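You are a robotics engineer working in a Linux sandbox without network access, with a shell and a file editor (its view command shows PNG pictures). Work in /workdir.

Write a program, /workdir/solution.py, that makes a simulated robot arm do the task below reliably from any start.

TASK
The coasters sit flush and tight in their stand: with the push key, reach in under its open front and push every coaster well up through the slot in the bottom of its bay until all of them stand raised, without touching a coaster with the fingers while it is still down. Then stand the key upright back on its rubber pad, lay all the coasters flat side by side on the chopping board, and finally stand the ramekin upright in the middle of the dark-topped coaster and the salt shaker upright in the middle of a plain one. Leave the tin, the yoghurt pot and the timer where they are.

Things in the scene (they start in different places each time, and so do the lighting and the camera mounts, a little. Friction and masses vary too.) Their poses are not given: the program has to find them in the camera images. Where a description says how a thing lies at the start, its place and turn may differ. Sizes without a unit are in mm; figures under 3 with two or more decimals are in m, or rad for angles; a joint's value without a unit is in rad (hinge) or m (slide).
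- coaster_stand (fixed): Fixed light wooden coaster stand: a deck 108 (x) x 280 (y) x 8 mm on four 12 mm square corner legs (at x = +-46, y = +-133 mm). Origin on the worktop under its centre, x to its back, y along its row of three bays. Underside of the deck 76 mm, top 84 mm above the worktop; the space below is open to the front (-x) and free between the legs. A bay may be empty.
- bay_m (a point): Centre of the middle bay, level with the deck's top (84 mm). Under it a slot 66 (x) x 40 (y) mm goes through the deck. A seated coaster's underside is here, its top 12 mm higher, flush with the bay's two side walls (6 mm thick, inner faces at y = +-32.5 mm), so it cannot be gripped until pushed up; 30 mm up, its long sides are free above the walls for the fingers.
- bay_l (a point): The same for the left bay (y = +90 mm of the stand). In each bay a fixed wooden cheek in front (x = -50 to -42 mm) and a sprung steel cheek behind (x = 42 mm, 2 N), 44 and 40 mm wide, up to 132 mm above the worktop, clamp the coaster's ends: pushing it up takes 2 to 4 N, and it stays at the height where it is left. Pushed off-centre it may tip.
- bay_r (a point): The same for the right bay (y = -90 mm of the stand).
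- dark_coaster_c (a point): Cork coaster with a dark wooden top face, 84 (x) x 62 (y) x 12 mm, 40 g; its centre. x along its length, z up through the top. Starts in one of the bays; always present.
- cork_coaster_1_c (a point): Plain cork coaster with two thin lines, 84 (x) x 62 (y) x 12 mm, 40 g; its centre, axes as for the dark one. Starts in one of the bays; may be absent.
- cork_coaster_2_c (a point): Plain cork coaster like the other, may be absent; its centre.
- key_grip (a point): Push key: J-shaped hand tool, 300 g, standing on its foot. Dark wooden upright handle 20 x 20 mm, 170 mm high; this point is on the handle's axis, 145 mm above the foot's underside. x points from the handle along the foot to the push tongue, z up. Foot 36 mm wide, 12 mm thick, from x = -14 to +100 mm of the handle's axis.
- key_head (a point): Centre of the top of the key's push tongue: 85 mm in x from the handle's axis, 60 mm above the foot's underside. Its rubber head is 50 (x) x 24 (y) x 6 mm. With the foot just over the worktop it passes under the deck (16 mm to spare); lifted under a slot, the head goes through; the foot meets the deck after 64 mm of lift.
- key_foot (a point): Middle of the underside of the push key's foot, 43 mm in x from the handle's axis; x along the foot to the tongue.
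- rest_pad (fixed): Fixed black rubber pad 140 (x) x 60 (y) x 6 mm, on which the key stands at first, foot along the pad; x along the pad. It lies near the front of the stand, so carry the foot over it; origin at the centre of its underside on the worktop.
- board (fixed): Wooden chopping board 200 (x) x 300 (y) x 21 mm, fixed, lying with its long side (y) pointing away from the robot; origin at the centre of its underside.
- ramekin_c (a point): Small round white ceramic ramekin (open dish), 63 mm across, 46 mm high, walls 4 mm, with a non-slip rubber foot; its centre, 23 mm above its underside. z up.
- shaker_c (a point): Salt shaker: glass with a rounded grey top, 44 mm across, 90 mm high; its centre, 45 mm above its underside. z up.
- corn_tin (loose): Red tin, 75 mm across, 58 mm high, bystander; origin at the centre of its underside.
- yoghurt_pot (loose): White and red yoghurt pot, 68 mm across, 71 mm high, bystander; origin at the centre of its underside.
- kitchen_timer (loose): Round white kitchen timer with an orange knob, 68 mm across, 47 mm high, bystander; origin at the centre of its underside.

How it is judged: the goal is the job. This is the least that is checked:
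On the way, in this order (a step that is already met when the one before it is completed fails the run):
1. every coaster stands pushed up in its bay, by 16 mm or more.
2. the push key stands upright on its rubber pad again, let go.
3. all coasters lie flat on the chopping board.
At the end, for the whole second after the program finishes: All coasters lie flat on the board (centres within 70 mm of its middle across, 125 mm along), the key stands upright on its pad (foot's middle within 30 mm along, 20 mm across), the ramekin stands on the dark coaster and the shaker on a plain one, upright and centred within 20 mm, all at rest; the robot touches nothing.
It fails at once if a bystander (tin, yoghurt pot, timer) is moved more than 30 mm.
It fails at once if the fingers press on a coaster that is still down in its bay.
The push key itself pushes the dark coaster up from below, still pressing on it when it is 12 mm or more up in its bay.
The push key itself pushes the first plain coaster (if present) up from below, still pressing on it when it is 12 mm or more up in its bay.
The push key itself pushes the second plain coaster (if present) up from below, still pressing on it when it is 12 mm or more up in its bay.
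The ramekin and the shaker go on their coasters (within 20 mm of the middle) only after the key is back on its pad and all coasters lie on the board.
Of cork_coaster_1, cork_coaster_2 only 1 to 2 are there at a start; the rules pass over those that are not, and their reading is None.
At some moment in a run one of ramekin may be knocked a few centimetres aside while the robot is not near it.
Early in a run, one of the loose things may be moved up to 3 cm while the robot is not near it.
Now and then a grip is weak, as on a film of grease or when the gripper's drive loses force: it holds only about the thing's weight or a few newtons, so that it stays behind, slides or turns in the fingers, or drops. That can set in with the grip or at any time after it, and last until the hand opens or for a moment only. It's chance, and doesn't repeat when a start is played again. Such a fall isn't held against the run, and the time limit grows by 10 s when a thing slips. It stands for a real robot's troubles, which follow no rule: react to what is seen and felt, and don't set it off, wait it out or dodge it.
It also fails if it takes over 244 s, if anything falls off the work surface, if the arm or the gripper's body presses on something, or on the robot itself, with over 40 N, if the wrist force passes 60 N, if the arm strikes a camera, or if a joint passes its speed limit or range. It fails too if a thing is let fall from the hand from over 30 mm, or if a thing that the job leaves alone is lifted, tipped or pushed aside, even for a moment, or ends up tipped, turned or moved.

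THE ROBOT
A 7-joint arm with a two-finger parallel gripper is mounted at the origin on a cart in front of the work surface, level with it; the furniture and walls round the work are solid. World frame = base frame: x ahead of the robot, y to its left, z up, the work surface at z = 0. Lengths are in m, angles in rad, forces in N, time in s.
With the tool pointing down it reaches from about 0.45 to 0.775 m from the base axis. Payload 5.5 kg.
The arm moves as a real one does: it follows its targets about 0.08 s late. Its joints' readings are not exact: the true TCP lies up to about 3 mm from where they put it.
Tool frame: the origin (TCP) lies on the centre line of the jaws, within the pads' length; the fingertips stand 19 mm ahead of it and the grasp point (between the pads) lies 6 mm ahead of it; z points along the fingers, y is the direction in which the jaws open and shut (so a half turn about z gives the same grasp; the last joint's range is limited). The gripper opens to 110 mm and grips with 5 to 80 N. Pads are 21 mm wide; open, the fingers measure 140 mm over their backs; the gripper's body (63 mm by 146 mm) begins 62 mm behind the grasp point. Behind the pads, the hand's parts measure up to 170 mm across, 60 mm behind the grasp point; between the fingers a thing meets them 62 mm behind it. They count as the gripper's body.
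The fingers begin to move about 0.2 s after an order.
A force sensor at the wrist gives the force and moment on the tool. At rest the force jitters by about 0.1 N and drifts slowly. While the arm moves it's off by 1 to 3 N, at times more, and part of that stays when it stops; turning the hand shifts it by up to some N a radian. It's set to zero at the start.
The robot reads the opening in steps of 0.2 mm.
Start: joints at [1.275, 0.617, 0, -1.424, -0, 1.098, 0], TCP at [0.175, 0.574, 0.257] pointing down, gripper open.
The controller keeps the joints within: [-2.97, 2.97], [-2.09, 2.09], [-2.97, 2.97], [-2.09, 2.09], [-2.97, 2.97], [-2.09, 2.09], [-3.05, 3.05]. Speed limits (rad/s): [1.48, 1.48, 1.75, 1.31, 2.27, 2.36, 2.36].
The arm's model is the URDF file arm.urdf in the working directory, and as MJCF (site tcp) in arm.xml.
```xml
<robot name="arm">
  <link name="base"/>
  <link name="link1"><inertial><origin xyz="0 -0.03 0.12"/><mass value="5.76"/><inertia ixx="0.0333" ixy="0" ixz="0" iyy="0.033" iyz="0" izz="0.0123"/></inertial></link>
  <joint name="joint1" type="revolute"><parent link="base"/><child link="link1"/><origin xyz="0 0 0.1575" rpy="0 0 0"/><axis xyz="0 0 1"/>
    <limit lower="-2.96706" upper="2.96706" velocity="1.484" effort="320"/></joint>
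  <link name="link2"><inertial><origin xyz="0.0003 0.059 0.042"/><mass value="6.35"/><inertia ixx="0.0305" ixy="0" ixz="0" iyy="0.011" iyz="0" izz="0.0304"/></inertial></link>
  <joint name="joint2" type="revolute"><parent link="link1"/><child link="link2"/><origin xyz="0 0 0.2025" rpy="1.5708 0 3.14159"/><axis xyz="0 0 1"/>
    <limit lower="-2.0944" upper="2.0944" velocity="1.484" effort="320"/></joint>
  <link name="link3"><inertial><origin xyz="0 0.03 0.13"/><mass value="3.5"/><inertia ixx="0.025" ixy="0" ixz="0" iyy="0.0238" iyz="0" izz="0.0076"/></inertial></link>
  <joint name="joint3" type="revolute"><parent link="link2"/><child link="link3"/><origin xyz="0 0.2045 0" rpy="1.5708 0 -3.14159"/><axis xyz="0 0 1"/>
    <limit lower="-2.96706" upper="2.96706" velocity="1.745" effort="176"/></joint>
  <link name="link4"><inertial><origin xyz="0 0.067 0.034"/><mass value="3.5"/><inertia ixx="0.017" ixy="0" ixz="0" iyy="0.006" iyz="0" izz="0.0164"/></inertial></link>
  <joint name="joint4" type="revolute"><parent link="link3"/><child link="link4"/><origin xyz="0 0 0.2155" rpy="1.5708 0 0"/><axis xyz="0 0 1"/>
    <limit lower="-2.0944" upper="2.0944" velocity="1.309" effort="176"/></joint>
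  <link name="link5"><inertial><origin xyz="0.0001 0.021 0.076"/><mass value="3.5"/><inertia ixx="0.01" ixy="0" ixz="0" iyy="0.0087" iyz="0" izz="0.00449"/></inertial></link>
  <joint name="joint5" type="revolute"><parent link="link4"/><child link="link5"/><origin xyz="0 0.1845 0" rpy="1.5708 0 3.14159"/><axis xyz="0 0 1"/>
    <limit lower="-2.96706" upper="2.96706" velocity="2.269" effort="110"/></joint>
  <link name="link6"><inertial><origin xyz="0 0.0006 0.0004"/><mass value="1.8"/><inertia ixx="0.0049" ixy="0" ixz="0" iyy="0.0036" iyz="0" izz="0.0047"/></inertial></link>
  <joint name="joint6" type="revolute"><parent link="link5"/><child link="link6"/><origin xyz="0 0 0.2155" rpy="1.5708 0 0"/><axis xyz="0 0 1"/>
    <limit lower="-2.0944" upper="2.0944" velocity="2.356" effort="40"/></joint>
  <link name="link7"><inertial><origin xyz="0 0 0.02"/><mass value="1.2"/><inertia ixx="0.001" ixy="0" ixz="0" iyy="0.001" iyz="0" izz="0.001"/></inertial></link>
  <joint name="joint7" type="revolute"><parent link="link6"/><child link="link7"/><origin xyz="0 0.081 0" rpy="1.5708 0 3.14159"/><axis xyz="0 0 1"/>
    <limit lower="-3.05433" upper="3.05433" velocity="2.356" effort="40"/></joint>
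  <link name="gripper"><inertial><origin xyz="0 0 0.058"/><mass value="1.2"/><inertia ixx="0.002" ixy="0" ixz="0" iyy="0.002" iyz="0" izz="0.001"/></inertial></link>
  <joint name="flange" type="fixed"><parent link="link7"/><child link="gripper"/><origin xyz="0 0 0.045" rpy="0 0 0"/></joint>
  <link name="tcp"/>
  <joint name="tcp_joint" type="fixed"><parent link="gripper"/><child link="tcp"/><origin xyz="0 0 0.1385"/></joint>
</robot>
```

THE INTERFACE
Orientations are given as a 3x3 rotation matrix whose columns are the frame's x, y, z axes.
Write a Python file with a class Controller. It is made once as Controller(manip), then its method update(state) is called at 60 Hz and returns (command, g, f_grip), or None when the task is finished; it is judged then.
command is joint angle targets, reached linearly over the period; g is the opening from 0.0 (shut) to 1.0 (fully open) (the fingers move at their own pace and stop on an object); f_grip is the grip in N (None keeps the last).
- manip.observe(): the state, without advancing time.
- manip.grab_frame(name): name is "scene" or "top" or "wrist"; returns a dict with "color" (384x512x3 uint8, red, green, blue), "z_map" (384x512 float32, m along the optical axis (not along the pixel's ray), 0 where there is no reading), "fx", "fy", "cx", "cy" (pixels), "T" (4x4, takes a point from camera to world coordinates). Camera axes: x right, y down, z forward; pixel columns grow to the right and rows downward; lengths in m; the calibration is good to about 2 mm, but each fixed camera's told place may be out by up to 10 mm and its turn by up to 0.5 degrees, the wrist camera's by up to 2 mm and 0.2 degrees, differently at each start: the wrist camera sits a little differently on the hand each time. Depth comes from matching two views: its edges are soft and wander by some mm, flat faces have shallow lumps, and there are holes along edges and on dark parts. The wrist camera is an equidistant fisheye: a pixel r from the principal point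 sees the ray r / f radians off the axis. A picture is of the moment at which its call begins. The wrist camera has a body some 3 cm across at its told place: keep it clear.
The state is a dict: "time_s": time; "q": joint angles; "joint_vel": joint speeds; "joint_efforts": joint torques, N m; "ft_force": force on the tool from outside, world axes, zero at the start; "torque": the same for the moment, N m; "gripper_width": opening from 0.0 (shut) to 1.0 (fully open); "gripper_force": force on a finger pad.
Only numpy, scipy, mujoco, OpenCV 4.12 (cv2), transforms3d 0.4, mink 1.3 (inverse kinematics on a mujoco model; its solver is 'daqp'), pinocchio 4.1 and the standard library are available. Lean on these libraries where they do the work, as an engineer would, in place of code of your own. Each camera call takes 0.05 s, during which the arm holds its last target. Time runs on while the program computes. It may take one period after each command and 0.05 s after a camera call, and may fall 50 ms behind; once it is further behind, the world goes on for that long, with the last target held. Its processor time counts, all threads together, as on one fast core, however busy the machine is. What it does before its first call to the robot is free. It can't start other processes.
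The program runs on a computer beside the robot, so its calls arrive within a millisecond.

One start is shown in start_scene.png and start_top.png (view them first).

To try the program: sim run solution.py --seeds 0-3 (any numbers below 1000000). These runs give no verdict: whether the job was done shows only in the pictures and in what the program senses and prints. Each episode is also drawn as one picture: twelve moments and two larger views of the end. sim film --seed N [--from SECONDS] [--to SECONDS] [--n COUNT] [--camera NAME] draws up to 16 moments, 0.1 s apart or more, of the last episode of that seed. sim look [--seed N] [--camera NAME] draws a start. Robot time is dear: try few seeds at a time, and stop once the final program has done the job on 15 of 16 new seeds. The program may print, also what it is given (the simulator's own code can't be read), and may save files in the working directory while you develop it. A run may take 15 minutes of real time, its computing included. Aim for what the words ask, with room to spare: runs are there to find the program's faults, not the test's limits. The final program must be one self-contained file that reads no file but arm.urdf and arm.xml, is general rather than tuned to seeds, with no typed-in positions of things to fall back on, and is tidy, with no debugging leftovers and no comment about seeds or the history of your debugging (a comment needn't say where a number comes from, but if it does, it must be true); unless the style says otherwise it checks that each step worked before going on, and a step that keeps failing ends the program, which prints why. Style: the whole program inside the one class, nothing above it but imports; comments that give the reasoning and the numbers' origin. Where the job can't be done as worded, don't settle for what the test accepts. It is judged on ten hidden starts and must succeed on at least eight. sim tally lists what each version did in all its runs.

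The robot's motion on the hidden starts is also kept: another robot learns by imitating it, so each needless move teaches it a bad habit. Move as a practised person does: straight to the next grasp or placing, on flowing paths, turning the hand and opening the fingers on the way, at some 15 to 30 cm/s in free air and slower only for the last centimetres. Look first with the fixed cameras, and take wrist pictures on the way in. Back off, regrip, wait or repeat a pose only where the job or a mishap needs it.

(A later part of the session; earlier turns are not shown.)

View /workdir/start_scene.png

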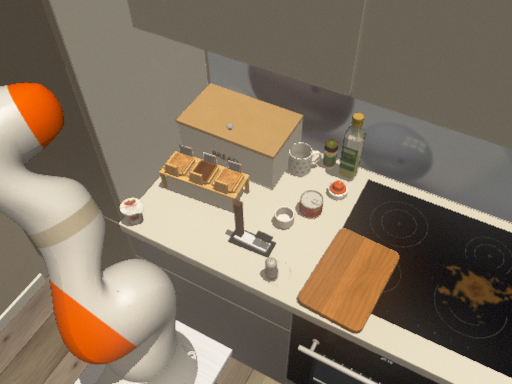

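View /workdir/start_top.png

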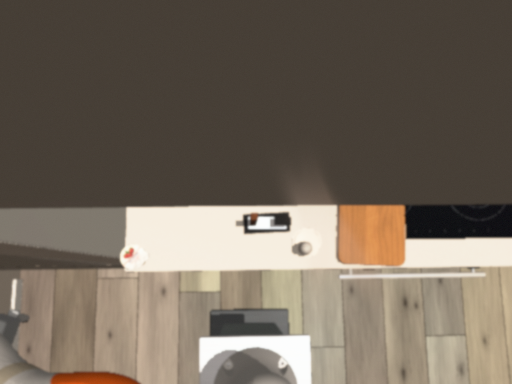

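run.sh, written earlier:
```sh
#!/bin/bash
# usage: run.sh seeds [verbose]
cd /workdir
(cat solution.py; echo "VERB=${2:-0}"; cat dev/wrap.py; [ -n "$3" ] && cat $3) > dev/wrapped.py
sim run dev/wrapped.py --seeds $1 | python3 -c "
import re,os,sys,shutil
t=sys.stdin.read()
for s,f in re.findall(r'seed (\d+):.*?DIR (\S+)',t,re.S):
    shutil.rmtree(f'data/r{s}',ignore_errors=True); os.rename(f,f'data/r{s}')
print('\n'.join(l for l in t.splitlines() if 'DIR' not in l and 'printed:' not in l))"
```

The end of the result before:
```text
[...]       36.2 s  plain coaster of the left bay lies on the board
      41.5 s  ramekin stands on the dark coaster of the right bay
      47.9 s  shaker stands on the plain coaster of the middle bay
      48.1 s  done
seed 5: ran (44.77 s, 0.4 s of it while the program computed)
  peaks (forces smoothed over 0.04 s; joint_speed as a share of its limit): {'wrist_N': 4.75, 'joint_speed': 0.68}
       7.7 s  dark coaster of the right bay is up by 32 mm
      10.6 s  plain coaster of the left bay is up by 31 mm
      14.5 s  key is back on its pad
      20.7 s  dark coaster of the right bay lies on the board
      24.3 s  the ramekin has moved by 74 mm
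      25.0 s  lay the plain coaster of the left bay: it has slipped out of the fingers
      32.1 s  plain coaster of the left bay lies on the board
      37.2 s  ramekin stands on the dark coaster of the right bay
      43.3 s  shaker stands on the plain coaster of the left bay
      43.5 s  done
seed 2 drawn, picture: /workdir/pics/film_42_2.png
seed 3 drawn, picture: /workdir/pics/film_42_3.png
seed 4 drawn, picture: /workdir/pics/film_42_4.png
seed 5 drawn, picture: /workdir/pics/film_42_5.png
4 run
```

```bash
cd /workdir && wc -l solution.py && sed -n 1,700p solution.py
```

```bash
cd /workdir && cat dev/run.sh dev/wrap.py dev/ed.py dev/off.py; ls data/r3 | head -100; ls pics | head -50
```

```text
1728 solution.py
from collections import Counter, deque
from itertools import product
from types import SimpleNamespace

import cv2
import mink
import mujoco
import numpy as np
from scipy.interpolate import BSpline
from scipy.ndimage import gaussian_filter1d
from scipy.optimize import least_squares
from scipy.spatial.transform import Rotation


class Controller:
    """Pushes the coasters up with the key, lays them on the board and sets them.

    The job is one generator (`job`) that is resumed at every control tick. It queues hand
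    poses; `update` smooths the queue and turns it into joint targets, so moves queued in time
    flow into each other. The scene camera gives the layout, the wrist camera refines each
    target on the way in and checks each result on the way out.

    Hand frame: origin at the TCP, X to the wrist camera's side, Y along the jaws, Z to the wrist.
    A pose is (x, y, z, yaw, lean, roll): lean tips Z to +X (about the jaws), roll tips it to -Y.
    """

    class Stuck(Exception):
        """A step keeps failing: the program ends."""

    class Mishap(Exception):
        """A step went wrong in a way that is worth another try."""

    # ---- The robot: from the task sheet and arm.xml.
    RATE = 60
    LAG = 5                       # ticks by which the arm follows its targets (0.08 s)
    STROKE = 0.110
    TIP, GRASP = 0.019, 0.006     # fingertips and grasp point ahead of the TCP
    SHOULDER, UPPER_ARM, FOREARM, WRIST = 0.36, 0.42, 0.40, 0.2645
    FOLDED = 0.412                # shoulder to wrist with the elbow at its limit of 2.09 rad
    JOINT_SPEED = np.array([1.48, 1.48, 1.75, 1.31, 2.27, 2.36, 2.36])
    TOOL = np.diag([-1.0, 1.0, -1.0, 1.0])    # hand frame to the arm's tool frame

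    # ---- The things: from the task sheet. A box is its centre and its half sizes.
    BAYS = (-0.09, 0.0, 0.09)
    DECK_UNDER, DECK_TOP, CHEEK_TOP = 0.076, 0.084, 0.132
    COASTER = np.array([0.084, 0.062, 0.012])
    BOARD_TOP, PAD_TOP = 0.021, 0.006
    KEY_GRIP, KEY_TOP, KEY_MIDDLE = 0.145, 0.170, 0.043
    KEY_HEAD = np.array([0.085, 0.0, 0.060])
    KEY_BOXES = np.array([[0.0, 0, 0.085, 0.010, 0.010, 0.085],       # handle
                          [0.043, 0, 0.006, 0.057, 0.018, 0.006],     # foot
                          [0.085, 0, 0.057, 0.025, 0.012, 0.003]])    # head
    # Round things: radius and height. Tin and yoghurt pot look alike in depth and are only
    # avoided, so both are taken as a "pot" a little larger than either.
    ROUND = {"ramekin": (0.0315, 0.046), "shaker": (0.022, 0.090), "timer": (0.034, 0.047),
             "pot": (0.040, 0.072)}
    # Outlines (radius, height) of the two that are gripped, as measured with the wrist camera.
    PROFILE = {"ramekin": 0.001 * np.array([(0, 9), (28, 9), (28, 45), (31.5, 45), (31.5, 0)]),
               "shaker": 0.001 * np.array([(0, 0), (18, 0), (21.5, 12), (21, 28), (16, 64),
                                           (16.5, 78), (12, 87), (0, 90)])}

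    # ---- Choices.
    FAST, BRISK, SLOW = 0.27, 0.16, 0.06    # m/s: free air, close quarters, last centimetres
    TURN = 1.4                    # rad/s, which leaves the wrist joints well below their limits
    SKIM = 0.011                  # foot height: 5 mm over the pad, head 5 mm under the deck
    RISE = 0.033                  # frees the coaster's sides; the foot would meet the deck at 40
    # Places along the board, from the robot outwards. They leave 26 mm for a finger between two
    # coasters, and sit a little towards the wall, since the board's near end is the counter's edge.
    SLOTS = (-0.080, 0.008, 0.096)
    BUMP = 15.0                   # N that stop a move: twice what key, push and sensor error make
    # Grips in N. Contacts are too stiff to be stopped by feel alone, so each grip is light
    # enough to slip before the wrist's 60 N, yet holds several times what the job asks.
    KEY_FORCE, COASTER_FORCE, THING_FORCE = 30.0, 20.0, 16.0
    # The arm halts for 0.05 s at every picture. So pictures are taken where it is slow anyway:
    # this many ticks after the end of a queued move, when it has lost half its speed.
    EASED = 11
    TRIES = 4

    def __init__(self, manip):
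        self.manip = manip
        model = mujoco.MjModel.from_xml_path("arm.xml")
        model.jnt_range *= 0.995      # keeps a little away from the stops
        self.arm = mink.Configuration(model)
        self.reach_task = mink.FrameTask("tcp", "site", position_cost=1.0, orientation_cost=0.3)
        # The spare joint (3) is held at zero, which keeps the elbow up in the arm's plane.
        self.elbow_task = mink.PostureTask(model, cost=[0, 0, 0.01, 0, 0, 0, 0])
        self.elbow_task.set_target(np.zeros(7))
        self.limits = [mink.ConfigurationLimit(model)]

        # Two moving averages in a row round every corner of the queue over 0.4 s.
        kernel = np.convolve(np.ones(15), np.ones(9))
        self.kernel = kernel / kernel.sum()
        self.queue = deque()
        self.sent = deque(maxlen=self.LAG)
        self.forces = deque(maxlen=12)
        self.recent = self.end = self.state = None
        self.opening, self.squeeze = self.STROKE, 20.0
        self.held_width = None        # set while something is held
        self.can_regrip = None        # while something is held: may it be put down right now?

        knots = np.r_[0, 0, 0, np.linspace(0, 1, 7), 1, 1, 1]
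        self.basis, self.fine_basis = (
            BSpline.design_matrix(np.linspace(0, 1, n), knots, 3).toarray() for n in (36, 120))

        self.rays = {}
        self.scene_fix = np.eye(4)    # correction of the scene camera's told place
        self.level = 0.0              # height of the worktop as the wrist camera last saw it
        self.neutral = 0.0            # warmth of the white worktop under this light
        self.room = {}                # furniture, as obstacles
        self.things = {}              # round things
        self.coasters = []
        self.stand = self.board = self.pad = self.key = None    # frames
        self.key_in_hand = self.key_lean = self.wall = self.edge = None
        self.key_is_home = False
        self.pad_in_scene = self.anchored = self.board_known = False
        self.stand_known = np.zeros(2, bool)    # has the wrist camera measured its x, its y?
        self.steps = self.job()

    def update(self, state):
        self.state = state
        self.forces.append(state["ft_force"])
        if self.end is None:
            self.arm.update(state["q"])
            self.end = self.pose_of(self.hand())
            self.recent = np.tile(self.end, (len(self.kernel), 1))
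            self.sent.append(self.end)
        try:
            next(self.steps)
        except StopIteration:
            return None
        except (self.Stuck, self.Mishap) as why:
            self.say(f"giving up: {why}")
            return None
        self.recent = np.vstack([self.recent[1:], self.queue.popleft() if self.queue else self.end])
        self.sent.append(self.kernel @ self.recent)
        return self.joints_for(self.sent[-1]), self.opening / self.STROKE, self.squeeze

    def say(self, text):
        print(f"{self.state['time_s']:6.1f} s  {text}")

    # ================================================================== the job

    def job(self):
        """Always takes the step that the things' last seen places call for. So whatever a slip
        or a knock undoes is simply done again."""
        self.survey()
        tries = Counter()
        while step := self.next_step():
            title, action, subject = step
            tries[title] += 1
            if tries[title] > self.TRIES:
                raise self.Stuck(f"could not {title} in {self.TRIES} tries")
            try:
                yield from action
            except self.Mishap as why:
                self.say(f"{title}: {why}")
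                yield from self.let_go(subject)
        yield from self.arrive()
        self.say("done")

    def next_step(self):
        """Title, action and subject of the next step; None when all is done."""
        if not self.key_is_home or any(c.in_bay and not c.up for c in self.coasters):
            return "push the coasters up", self.use_key(), None
        things = [self.things["ramekin"], self.things["shaker"]]
        for subject in things + self.coasters:
            if subject.lost:
                return f"find the {subject.name}", self.seek(subject), subject
        if any(not c.in_bay and not self.is_laid(c) for c in self.coasters):
            # One has to be laid again, so the whole row is put straight, from its middle.
            for coaster in self.coasters:
                off = self.inside(self.board, coaster.frame[:3, 3])[:2] - [0, coaster.slot]
                coaster.handled &= bool(np.linalg.norm(off) < 0.02)
        for coaster in sorted(self.coasters, key=lambda c: (c.in_bay, not (c.dark or c.in_bay))):
            if not self.is_laid(coaster):
                for thing in things:
                    if self.covers(thing, coaster):
                        return f"take the {thing.name} aside", self.move_thing(thing, None), thing
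                return f"lay the {coaster.name}", self.lay_coaster(coaster), coaster
        waiting = [thing for thing in things if not self.is_seated(thing)]
        for thing in waiting:
            if mat := self.mat_for(thing):
                return f"set the {thing.name}", self.move_thing(thing, mat), thing
        if waiting:
            return f"take the {waiting[-1].name} aside", self.move_thing(waiting[-1], None), waiting[-1]
        return None

    def is_laid(self, coaster):
        """Flat on the board, and 12 mm inside the 70 by 125 mm that its centre is allowed."""
        if coaster.in_bay or not coaster.handled:
            return False
        x, y, z = np.abs(self.inside(self.board, coaster.frame[:3, 3]))
        return (x < 0.058 and y < 0.113 and abs(z - self.BOARD_TOP - self.COASTER[2] / 2) < 0.004
                and coaster.frame[2, 2] > np.cos(0.06))

    def is_seated(self, thing):
        """Upright on its kind of coaster, well within the 20 mm allowed."""
        offsets = [self.inside(c.frame, thing.frame[:3, 3])
                   for c in self.coasters if c.dark == (thing.kind == "ramekin")]
        return thing.frame[2, 2] > np.cos(0.12) and any(
            np.hypot(x, y) < 0.011 and abs(z - self.COASTER[2] / 2) < 0.005 for x, y, z in offsets)

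    def covers(self, thing, coaster):
        middle = self.inside(coaster.frame, self.middle(thing))
        return not coaster.in_bay and np.all(np.abs(middle[:2]) < self.COASTER[:2] / 2 + thing.radius)

    def mat_for(self, thing):
        """The nearest coaster of the right kind whose middle the other thing leaves free."""
        other = self.things["shaker" if thing.kind == "ramekin" else "ramekin"]
        mats = [c for c in self.coasters if c.dark == (thing.kind == "ramekin")
                and np.linalg.norm((c.frame[:3, 3] - self.middle(other))[:2])
                > thing.radius + self.spread(other) + 0.008]
        return min(mats, key=lambda c: np.linalg.norm(c.frame[:2, 3] - thing.frame[:2, 3]), default=None)

    @staticmethod
    def middle(thing):
        return thing.frame[:3, 3] + thing.frame[:3, 2] * thing.height / 2

    @staticmethod
    def spread(thing):
        """Radius of a round thing seen from above, however it is tipped."""
        return np.hypot(thing.radius, np.linalg.norm(thing.frame[:2, 2]) * thing.height / 2)

    # ------------------------------------------------------------------ key work

    def use_key(self):
        self.key_is_home = False
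        self.key_lean = self.choose_key_lean()
        at_handle = False
        for _ in range(self.TRIES + 2):
            try:
                yield from self.take_key(at_handle)
                yield from self.push_all()
                yield from self.return_key()
                return
            except self.Mishap as why:
                self.say(f"key: {why}")
                at_handle = yield from self.put_key_down()
        raise self.Stuck("the work with the key keeps failing")

    def key_grasp(self, lean):
        """The key's frame in the hand: jaws on the handle's sides, camera over the foot."""
        hand = self.frame(0, 0, self.KEY_GRIP, 0, lean) @ self.frame(0, 0, self.GRASP)
        return np.linalg.inv(hand)

    def key_pose(self, key, grasp, pivot=(0, 0, 0)):
        """Hand pose that holds the key at `key`, rolled about `pivot` if the arm needs room.

        The wrist is 0.4 m above the foot, so a degree or two keeps the elbow off its limit or
        the wrist off the tall cabinet while the key still stands as good as upright.
        """
        about = self.frame(*pivot)
        poses = [self.pose_of(key @ about @ self.frame(roll=roll) @ np.linalg.inv(grasp @ about))
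                 for roll in np.radians([0, 1, -1, 2, -2, 3, -3])]
        lack = self.lack(np.array(poses), self.body(0.03), self.room)
        return poses[np.argmin(lack + 0.15 * np.array([0, 1, 1, 2, 2, 3, 3]))]

    def push_poses(self, coaster, grasp):
        """Hand poses with the head under a bay and at the top of the push."""
        under = self.stand @ self.frame(-self.KEY_HEAD[0], coaster.bay, self.SKIM)
        low = self.key_pose(under, grasp, self.KEY_HEAD)
        return low, self.raised(low, self.DECK_TOP + self.RISE - self.KEY_HEAD[2] - self.SKIM)

    def pad_pose(self, grasp):
        return self.key_pose(self.pad @ self.frame(-self.KEY_MIDDLE, 0, self.SKIM), grasp)

    def bays_to_push(self):
        """The coasters still down, along the row from the end nearer to the key."""
        down = [c for c in self.coasters if not c.up]
        key_y = self.inside(self.stand, self.key[:3, 3])[1]
        if down and abs(down[-1].bay - key_y) < abs(down[0].bay - key_y):
            down.reverse()
        return down

    def choose_key_lean(self):
        """The least lean of the hand with which the whole round trip of the key has room.

        A stand near the counter's edge puts the handle closer than the elbow can fold;
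        leaning the wrist out over the foot makes up for that.
        """
        tried = []
        bays = self.bays_to_push()
        for lean in np.radians([0, 12, 22, 30, 38]):
            grasp = self.key_grasp(lean)
            home = self.pad_pose(grasp)
            pushes = [self.push_poses(c, grasp) for c in bays]
            lack = self.lack(np.vstack([home, *pushes]), self.body(0.03), self.room).max()
            for low, _ in (pushes[0], pushes[-1]):
                if lack < 0.7:
                    lack = max(lack, self.key_route(home, low, grasp).lack)
            if lack < 0.35:
                return lean
            tried.append((lack, lean))
        return min(tried)[1]

    def key_route(self, start, goal, grasp):
        """Path with the key, low over the worktop wherever there is room: a key that slips
        there stays on its foot. The guesses lead round the stand's legs and its right end."""
< truncated lines 300-452 >
...or x in (-0.024, 0.024) for y in (-0.012, 0.012)]
        body = self.body(hold.width + 0.008, self.parts(grasp, discs))
        clear = self.stand[2, 3] + self.CHEEK_TOP + 0.014 - coaster.frame[2, 3]
        out = self.raised(grip, max(clear, 0.02) if coaster.in_bay else 0.03)

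        def plan():
            self.refresh()
            place = self.coaster_place(coaster, grasp, body, grip[3])
            return place, self.free_route(out, self.raised(place, 0.04), body, self.obstacles(skip=(coaster.name,)))

        place, route = yield from self.close(self.COASTER_FORCE, hold.width, plan)
        path = self.checked(route)
        coaster.grasp = grasp
        self.go(out, 0.09)
        yield from self.glide(path)
        coaster.in_bay = False
        if not self.board_known:
            before = np.linalg.inv(self.board)
            self.refine_board(self.look("wrist"))
            place = self.pose_of(self.board @ before @ self.frame(*place))
        # Pulled from the cheeks, a coaster sits about a millimetre lower in the pads than it was gripped.
        yield from self.set_down(self.raised(place, 0.001))
        coaster.frame, coaster.grasp, coaster.handled = self.frame(*self.end) @ grasp, None, True
        yield from self.release(hold.width + 0.012)
        self.go(self.raised(self.end, 0.05), self.BRISK)
        yield from self.run_out(self.EASED)
        yield from self.look_for(lambda view: self.find_coaster(view, coaster), f"the {coaster.name}", coaster)
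        if not self.is_laid(coaster):
            raise self.Mishap("it does not lie well on the board")
        self.say(f"{coaster.name} lies on the board")

    def coaster_hand(self, hold, roll):
        """The hand in a coaster's frame. The fingertips, 21 mm wide, end 2 mm above its
        underside, so that it can be laid down without them touching the board."""
        height = self.TIP * np.cos(hold.lean) + 0.0105 * abs(np.sin(hold.lean)) + 0.002 - self.COASTER[2] / 2
        return self.frame(yaw=hold.spin, roll=roll) @ self.frame(hold.shift, 0, height + hold.lift, 0, hold.lean)

    def coaster_grip(self, coaster, hold):
        return self.pose_of(coaster.frame @ self.coaster_hand(hold, hold.roll))

    def choose_coaster_hold(self, coaster):
        """In its bay a coaster is taken by its long sides, the hand tipped as the cabinets
        demand. One that lies loose may also need its ends, or a hold beside its middle."""
        holds = []
        for quarter in (0, 2) if coaster.in_bay else range(4):
            spin, width = quarter * np.pi / 2, self.COASTER[1 - quarter % 2]
            if coaster.in_bay:
                # The neighbours are 28 mm away and a finger is 15 mm thick: 6 mm on each side.
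                choices = product([0.012], np.radians([0, 3, 6]), np.radians([0, -10, 10, -18, 18]), [0], [0])
            else:
                level = -self.pose_of(coaster.frame @ self.frame(yaw=spin))[5]
                choices = product([0.016], (0, level), np.radians([0, -15, 15]), (0, -0.014, 0.014), (0, 0.004))
            holds += [SimpleNamespace(spin=spin, width=width, opening=width + play, roll=roll, lean=lean,
                                      shift=shift, lift=lift) for play, roll, lean, shift, lift in choices]
        grips = np.array([self.coaster_grip(coaster, hold) for hold in holds])
        costs = [0.7 * abs(h.lean) + 3 * abs(h.roll) + 20 * abs(h.shift) + 100 * h.lift for h in holds]
        costs = costs + 0.12 * np.abs(grips[:, 3] - self.end[3])
        obstacles = self.close_obstacles(coaster)
        for opening in {hold.opening for hold in holds}:
            same = np.array([hold.opening == opening for hold in holds])
            costs[same] += 2 * self.lack_on_way_in(grips[same], 0.045, self.body(opening), obstacles)
        return holds[np.argmin(costs)]

    def coaster_place(self, coaster, grasp, body, yaw):
        """Hand pose that lays a coaster across the board, in its slot or else as near as there is room."""
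        spots = np.array(list(product(np.arange(-0.04, 0.041, 0.02), coaster.slot + np.arange(-0.2, 0.2, 0.01))))
        spots = spots[np.abs(spots[:, 1]) < 0.107]
        places = []
        for spin in (0, np.pi):
            middle = self.board @ self.frame(0, 0, self.BOARD_TOP + self.COASTER[2] / 2, spin)
            places.append(self.pose_of(middle @ np.linalg.inv(grasp)) + spots @ np.eye(2, 3) @ self.board[:3, :3].T @ np.eye(3, 6))
        places = np.vstack(places)
        obstacles = self.close_obstacles(coaster)
        del obstacles["board"]
        costs = (3 * self.lack_on_way_in(places, 0.035, body, obstacles) + 0.12 * np.abs(places[:, 3] - yaw)
                 + 30 * np.tile(np.hypot(spots[:, 0], spots[:, 1] - coaster.slot), 2))
        return places[np.argmin(costs)]

    # ------------------------------------------------------------------ ramekin and shaker

    def move_thing(self, thing, mat):
        """Stands the ramekin or the shaker on `mat`, or without one aside on the worktop."""
        self.opening = 2 * thing.radius + 0.022
        for _ in range(2):
            expected, seat = self.middle(thing), self.seat(thing, mat)
            hand = self.choose_thing_hold(thing, seat)
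            grip = self.pose_of(thing.frame @ hand)
            top = self.middle(thing)[2] + max(thing.radius, abs(thing.frame[2, 2]) * thing.height / 2)
            yield from self.travel(self.raised(grip, top + self.TIP + 0.035 - grip[2]))
            yield from self.look_for(lambda view: self.find_thing(view, thing), f"the {thing.name}", thing)
            # If it has been knocked aside, another hold may be needed to clear its neighbours.
            if np.linalg.norm(self.middle(thing) - expected) < 0.012:
                break
        grip, grasp = self.pose_of(thing.frame @ hand), np.linalg.inv(hand)
        self.approach(grip, top + self.TIP + 0.008 - grip[2], upward=True)

        if mat and thing.kind == "shaker":
            yield from self.arrive(within=0.003)
            if self.row_is_upset():
                self.go(self.raised(grip, top + self.TIP + 0.015 - grip[2]), self.BRISK)
                yield from self.run_out()
                return

        rings = [[0, 0, z, thing.radius, thing.height / 6] for z in thing.height * np.array([1, 3, 5]) / 6]
        body = self.body(2 * thing.radius, self.parts(grasp, rings))

        def plan(start, seat):
            places, costs = self.thing_places(thing, hand, seat)
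            place = places[np.argmin(costs + 0.12 * np.abs(places[:, 3] - start[3]))]
            obstacles, height = self.obstacles(skip=(thing.name,)), 0.035
            if thing.kind == "shaker":
                # The ramekin may have been knocked anywhere on the board: pass over its height.
                obstacles["board"][6] += self.COASTER[2] + self.ROUND["ramekin"][1]
                height = 0.068 if seat[2] > self.BOARD_TOP else height
            return place, self.free_route(start, self.raised(place, height), body, obstacles)

        out = self.raised(grip, 0.03 if thing.frame[2, 2] > 0.9 else 0.06)
        place, route = yield from self.close(self.THING_FORCE, 2 * thing.radius, lambda: plan(out, seat))
        path = self.checked(route)
        thing.grasp, thing.grip = grasp, grip
        self.can_regrip = lambda: np.linalg.norm(self.sent[-1][:3] - grip[:3]) < 0.03
        self.go(out, 0.10)
        yield from self.glide(path)
        if mat and thing.kind == "shaker":
            thing.frame = self.hand() @ grasp
            if not self.ramekin_has_stayed(self.look("wrist")):
                # Things go on coasters only while all of those lie on the board.
                in_order = all(self.is_laid(c) and not c.lost for c in self.coasters)
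                mat = self.mat_for(thing) if in_order and not self.things["ramekin"].lost else None
                place, route = plan(self.end, self.seat(thing, mat))
                yield from self.glide(self.checked(route))
        yield from self.set_down(place)
        thing.frame, thing.grasp = self.upright(self.frame(*self.end) @ grasp), None
        yield from self.release(self.width() + 0.018)
        self.go(self.raised(self.end, thing.frame[2, 3] + thing.height + self.TIP + 0.03 - self.end[2]), self.BRISK)
        yield from self.run_out(self.EASED)
        view = yield from self.look_for(lambda view: self.find_thing(view, thing), f"the {thing.name}", thing)
        if mat is None:
            self.say(f"{thing.name} stands aside")
            return
        if thing.kind == "shaker":
            self.ramekin_has_stayed(view)
        mat.lost = not self.find_coaster(view, mat)
        if not self.is_seated(thing):
            raise self.Mishap("it does not stand in the middle of its coaster")
        self.say(f"{thing.name} stands on the {mat.name}")

    def row_is_upset(self):
        """Whether the scene camera shows the ramekin knocked so far that a coaster must have left
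        the board's middle part. The shaker then waits where it stands."""
        ramekin = self.things["ramekin"]
        if not self.is_seated(ramekin):
            return False
        at, score = self.spot(self.look("scene"), ramekin, ramekin.frame[:2, 3], 0.18)
        x, y, _ = self.inside(self.board, np.r_[at, 0])
        moved = np.linalg.norm(at - ramekin.frame[:2, 3])
        if score < 0.45 or moved < 0.025 or (abs(x) < 0.06 and abs(y - self.SLOTS[1]) < 0.05):
            return False
        self.say(f"the ramekin has been knocked {1000 * moved:.0f} mm aside")
        ramekin.frame = self.frame(*at, ramekin.frame[2, 3])
        for subject in (ramekin, *self.coasters):
            subject.lost = True
        return True

    def ramekin_has_stayed(self, view):
        """A knock on the ramekin drags its coaster along by the rubber foot, and that shoves
        the others. So if it has moved, every coaster is measured again."""
        ramekin = self.things["ramekin"]
        before = self.middle(ramekin)
        ramekin.lost = not self.find_thing(view, ramekin)
        if not ramekin.lost and np.linalg.norm(self.middle(ramekin) - before) < 0.006:
            return True
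        self.say("the ramekin is not where it was left")
        for coaster in self.coasters:
            coaster.lost = not self.find_coaster(view, coaster)
        return False

    def seat(self, thing, mat):
        """The middle of a coaster's top, or else a free place near where the thing first stood."""
        if mat:
            return mat.frame[:3, 3] + [0, 0, self.COASTER[2] / 2]
        offsets = np.array(list(product(np.arange(-0.1, 0.11, 0.02), repeat=2)))
        poses = np.c_[thing.home + offsets, np.full(len(offsets), self.level), np.zeros((len(offsets), 3))]
        obstacles = self.obstacles(skip=(thing.name, "worktop"), margin=0.035)
        costs = 3 * self.lack(poses, np.array([[0, 0, 0.05, thing.radius, 0.05, 0]]), obstacles)
        costs += 10 * np.linalg.norm(offsets, axis=1) + 9 * (poses[:, 0] < self.edge + 0.06)
        return poses[np.argmin(costs), :3]

    def thing_hand(self, thing, spin, lean):
        """The hand in a round thing's frame. Held above its middle, it hangs upright even in a poor grip."""
        return self.frame(0, 0, {"ramekin": 0.034, "shaker": 0.054}[thing.kind], spin, lean) @ self.frame(0, 0, self.GRASP)

    def thing_places(self, thing, hand, seat):
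        """The hand poses, all round, that stand a held thing on `seat`, and what speaks against each."""
        places = np.array([self.pose_of(self.frame(*seat, yaw) @ hand) for yaw in np.radians(np.arange(0, 360, 15))])
        costs = 2 * self.lack_on_way_in(places, 0.05, self.body(2 * thing.radius + 0.016), self.close_obstacles(thing))
        if thing.kind == "shaker":
            # The gripper hides what is behind it, and the ramekin is to be kept in view.
            away = self.things["ramekin"].frame[:2, 3] - seat[:2]
            costs += 10 * np.maximum(-away[0] * np.cos(places[:, 3]) - away[1] * np.sin(places[:, 3]), 0)
        return places, costs

    def choose_thing_hold(self, thing, seat):
        """The hold with the least turning that has room both here and at the seat. A thing that
        has fallen over is taken with the hand leaning one way and set down leaning the other."""
        upright = thing.frame[2, 2] > 0.7
        leans = np.radians([0, 12, -12, 22, -22] if upright else [45, -45, 55, -55, 35, -35])
        spins = np.radians(np.arange(0, 360, 15) if upright else [0, 180])
        obstacles, plans = self.close_obstacles(thing), []
        for lean in leans:
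            hands = [self.thing_hand(thing, spin, lean) for spin in spins]
            grips = np.array([self.pose_of(thing.frame @ hand) for hand in hands])
            grip_costs = 2 * self.lack_on_way_in(grips, 0.04, self.body(self.opening), obstacles)
            places, place_costs = self.thing_places(thing, hands[0], seat)
            costs = (grip_costs + 0.12 * np.abs(grips[:, 3] - self.end[3]) + 0.8 * np.abs(grips[:, 4:]).sum(axis=1)
                     + (place_costs + 0.12 * np.abs(grips[:, 3:4] - places[:, 3])).min(axis=1))
            plans.append((costs.min(), hands[np.argmin(costs)]))
            if upright and grip_costs[np.argmin(costs)] + place_costs.min() == 0 and costs.min() < 0.2:
                break
        return min(plans, key=lambda plan: plan[0])[1]

    # ------------------------------------------------------------------ after a mishap

    def let_go(self, subject):
        """Gives up a grip without dropping anything, and notes what has to be looked for."""
        yield from self.halt()
        if subject.grasp is not None:
            frame = self.frame(*self.end) @ subject.grasp
            moved = np.linalg.norm(frame[:2, 3] - subject.frame[:2, 3])
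            in_bay = subject.kind == "coaster" and subject.in_bay and moved < 0.03
            if self.width() > 0.025 and not in_bay:
                if subject.kind != "coaster" and moved < 0.06:
                    yield from self.set_down(subject.grip)
                else:
                    yield from self.set_down(self.raised(self.end, self.support(frame[None, :3, 3])[0] - frame[2, 3]))
                frame = self.frame(*self.end) @ subject.grasp
            elif not in_bay:
                subject.lost = True
            if not in_bay:
                subject.frame, subject.in_bay = frame, False
            subject.grasp = None
        if self.opening == 0:
            gripping = self.width() > 0.025
            yield from self.release(self.width() + 0.012 if gripping else 0.074)
            self.go(self.raised(self.end, 0.04 if gripping else 0.01), self.BRISK)

    def seek(self, subject):
        """Looks for what has fallen or been knocked away: from where the hand is, then over the
        place that the scene camera suggests, then all round where it was last known."""
        last = subject.frame[:2, 3].copy()
```

```text
#!/bin/bash
# usage: run.sh seeds [verbose]
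cd /workdir
(cat solution.py; echo "VERB=${2:-0}"; cat dev/wrap.py; [ -n "$3" ] && cat $3) > dev/wrapped.py
sim run dev/wrapped.py --seeds $1 | python3 -c "
import re,os,sys,shutil
t=sys.stdin.read()
for s,f in re.findall(r'seed (\d+):.*?DIR (\S+)',t,re.S):
    shutil.rmtree(f'data/r{s}',ignore_errors=True); os.rename(f,f'data/r{s}')
print('\n'.join(l for l in t.splitlines() if 'DIR' not in l and 'printed:' not in l))"

import pickle, os, time, traceback
Base = Controller; np.set_printoptions(suppress=True)
class Controller(Base):
    def __init__(s, m):
        s.dir=f'data/run_{time.time():.3f}_{os.getpid()}'; os.makedirs(s.dir); print('DIR',s.dir)
        s.n=0; s.logf=open(s.dir+'/log.bin','wb')
        class M:
            def grab_frame(_,name):
                f=m.grab_frame(name); g=dict(f); g['name']=name; g['st']=s.state
                g['model']={k:getattr(s,k,None) for k in ('stand','board','pad','key','key_in_hand','things','coasters',"level","neutral","scene_fix",'room','edge','wall','end')}
                pickle.dump(g,open(f'{s.dir}/f{s.n:03d}.pkl','wb')); s.n+=1
                return f
        super().__init__(M())
    def update(s,st):
        try: r=super().update(st)
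        except Exception: traceback.print_exc(file=__import__('sys').stdout); return None
        if r is not None:
            s.logf.write(np.r_[st['time_s'],s.sent[-1],r[0],st['q'],st['ft_force'],st['torque'],st['gripper_width']*110,st['gripper_force'],s.opening*1000].tobytes()); s.logf.flush()
        return r
    def P(s,F): return np.round(s.pose_of(F)*[1000,1000,1000,57.3,57.3,57.3],1)
    def refine_stand(s,v):
        r=super().refine_stand(v)
        if VERB: s.say(f'   stand {s.P(s.stand)[:4]} {r} {getattr(s,'dbg',0)} {getattr(s,'dbg2',0)}')
        return r
    def measure_key_in_hand(s,v,g):
        r=super().measure_key_in_hand(v,g)
        if VERB: s.say(f'   inhand {None if r is None else s.P(r@s.frame(*s.KEY_HEAD))}')
        return r
    def find_key(s,v):
        r=super().find_key(v)
        if VERB: s.say(f'   key {r} {s.P(s.key)} pad {s.P(s.pad)[:4]}')
        return r
    def find_coaster(s,v,c):
        r=super().find_coaster(v,c)
        if VERB: s.say(f'   coaster {r} {s.P(c.frame)}')
        return r
    def find_thing(s,v,t):
        r=super().find_thing(v,t)
        if VERB: s.say(f'   {t.name} {r} {s.P(t.frame)}')
        return r
s=open('/workdir/solution.py').read()
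def rep(a,b,n=1):
    global s
    assert s.count(a)==n,(s.count(a),a)
    s=s.replace(a,b)
def between(a,b,new):
    global s
    assert s.count(a)==1,(s.count(a),a)
    i=s.index(a);j=s.index(b,i);s=s[:i]+new+s[j:]
def save(): open('/workdir/solution.py','w').write(s)
import sys,os,pickle,time
os.environ['OPENBLAS_NUM_THREADS']='1'
os.chdir('/workdir');sys.path[:0]=['/workdir','/workdir/dev']
import numpy as np,cv2
from solution import Controller
np.set_printoptions(precision=4,suppress=True,linewidth=200,threshold=100000)
class M:
    def grab_frame(s,n): return s.f[n]
def mk(seed):
    d=pickle.load(open(f'data/s{seed}.pkl','rb'));m=M();m.f=d;c=Controller(m);c.state=d['st']
    c.end=c.pose_of(c.hand());return c,m
def proj(f,c,p):
    T=f['T'] if f.get('name')=='wrist' else c.scene_fix@f['T']
    l=(np.atleast_2d(p)-T[:3,3])@T[:3,:3];xy=l[:,:2]/l[:,2:]
    if f.get('name')=='wrist':
        r=np.linalg.norm(xy,axis=1,keepdims=True);xy=xy*np.arctan(r)/r
    return xy*f['fx']+[f['cx'],f['cy']]
def draw(f,c,k=3):
    im=cv2.resize(f['color'][...,::-1],None,fx=k,fy=k,interpolation=cv2.INTER_CUBIC)
    def poly(P,col): cv2.polylines(im,[(((proj(f,c,P)+.5)*k-.5)*16).astype(np.int32)],False,col,1,cv2.LINE_AA,4)
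    def rect(F,x,y,z,hx,hy,col):
        C=np.array([[1,1],[1,-1],[-1,-1],[-1,1],[1,1]])*[hx,hy]+[x,y];C=np.vstack([np.linspace(a,b,12) for a,b in zip(C,C[1:])])
        poly(np.c_[C,np.full(len(C),z)]@F[:3,:3].T+F[:3,3],col)
    rect(c.stand,0,0,.084,.054,.14,(255,0,0));rect(c.board,0,0,.021,.1,.15,(255,0,0));rect(c.pad,0,0,.006,.07,.03,(0,255,0))
    for b in c.BAYS: rect(c.stand,-.046,b,.132,.004,.022,(255,0,0))
    for b in c.KEY_BOXES: rect(c.key,b[0],0,b[2]+b[5],b[3],b[4],(0,0,255))
    for co in c.coasters:
        if co.frame is not None: rect(co.frame,0,0,.006,.042,.031,(255,255,0))
        else: rect(c.stand,0,co.bay,.096,.02,.015,(0,0,255) if co.dark else (0,255,0))
    a=np.linspace(0,6.29,30)
    for t in c.things.values():
        poly(t.frame[:3,3]+np.c_[t.radius*np.cos(a),t.radius*np.sin(a),0*a+t.height]@t.frame[:3,:3].T,{'pot':(255,0,0),'timer':(255,255,0),'shaker':(0,0,255),'ramekin':(0,160,0)}[t.kind])
    return im
import glob
def load(seed,i,nxt=False):
    f=pickle.load(open(f'data/r{seed}/f{i:03d}.pkl','rb'));m=M();m.f={f['name']:f};c=Controller(m);c.state=f['st']
    g=f
    if nxt and os.path.exists(f'data/r{seed}/f{i+1:03d}.pkl'): g=pickle.load(open(f'data/r{seed}/f{i+1:03d}.pkl','rb'))
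    for k,v in g['model'].items(): setattr(c,k,v)
    return c,f
def log(seed): return np.fromfile(f'data/r{seed}/log.bin').reshape(-1,30)
def sheet(seed,idx,k=1.5,cols=2,out='a',nxt=True):
    ims=[]
    for i in idx:
        c,f=load(seed,i,nxt)
        if f['model']['key_in_hand'] is not None and f['st']['gripper_width']<.3: c.key=c.hand()@f['model']['key_in_hand']
        im=draw(f,c,k);cv2.putText(im,f"{seed}/{i} t={f['st']['time_s']:.1f}",(10,25),0,.7,(255,255,255),2);ims.append(im)
    while len(ims)%cols: ims.append(ims[0]*0)
    cv2.imwrite(f'pics/{out}.png',np.vstack([np.hstack(ims[i:i+cols]) for i in range(0,len(ims),cols)]))
def traced(fn,name,*a):
    loc={}
    def tr(fr,ev,x):
        if fr.f_code.co_name==name:
            if ev=='return': loc.update(fr.f_locals)
            return tr
    sys.settrace(tr);r=fn(*a);sys.settrace(None);return r,loc
def at(seed,t,name='wrist'):
    ts=[]
    for i in range(len(glob.glob(f'data/r{seed}/f*'))):
        f=pickle.load(open(f'data/r{seed}/f{i:03d}.pkl','rb'));ts.append(abs(f['st']['time_s']-t)+9*(f['name']!=name))
    return int(np.argmin(ts))
def motion(seed):
    import mujoco
    L=log(seed);m=mujoco.MjModel.from_xml_path('arm.xml');d=mujoco.MjData(m);P=[];Q=[]
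    for r in L:
        d.qpos[:]=r[7:14];mujoco.mj_kinematics(m,d);P.append(d.site_xpos[0].copy())
        d.qpos[:]=r[14:21];mujoco.mj_kinematics(m,d);Q.append(d.site_xpos[0].copy())
    return L,np.array(P),np.array(Q)
f000.pkl
f001.pkl
f002.pkl
f003.pkl
f004.pkl
f005.pkl
f006.pkl
f007.pkl
f008.pkl
f009.pkl
f010.pkl
f011.pkl
f012.pkl
f013.pkl
f014.pkl
f015.pkl
f016.pkl
f017.pkl
f018.pkl
f019.pkl
f020.pkl
f021.pkl
f022.pkl
f023.pkl
f024.pkl
f025.pkl
f026.pkl
f027.pkl
f028.pkl
f029.pkl
f030.pkl
f031.pkl
f032.pkl
f033.pkl
f034.pkl
f035.pkl
f036.pkl
log.bin
a.png
b.png
film_27_0.png
film_27_1.png
film_28_2.png
film_29_2.png
film_30_2.png
film_34_0.png
film_34_1.png
film_34_7.png
film_34_8.png
film_36_0.png
film_36_2.png
film_38_0.png
film_38_2.png
film_42_2.png
film_42_3.png
film_42_4.png
film_42_5.png
look_1.png
look_10.png
look_11.png
look_12.png
look_13.png
look_14.png
look_15.png
look_16.png
look_17.png
look_2.png
look_3.png
look_4.png
look_5.png
look_6.png
look_7.png
look_8.png
look_9.png
m.png
part_0_2.png
part_1_2.png
part_2_0.png
```

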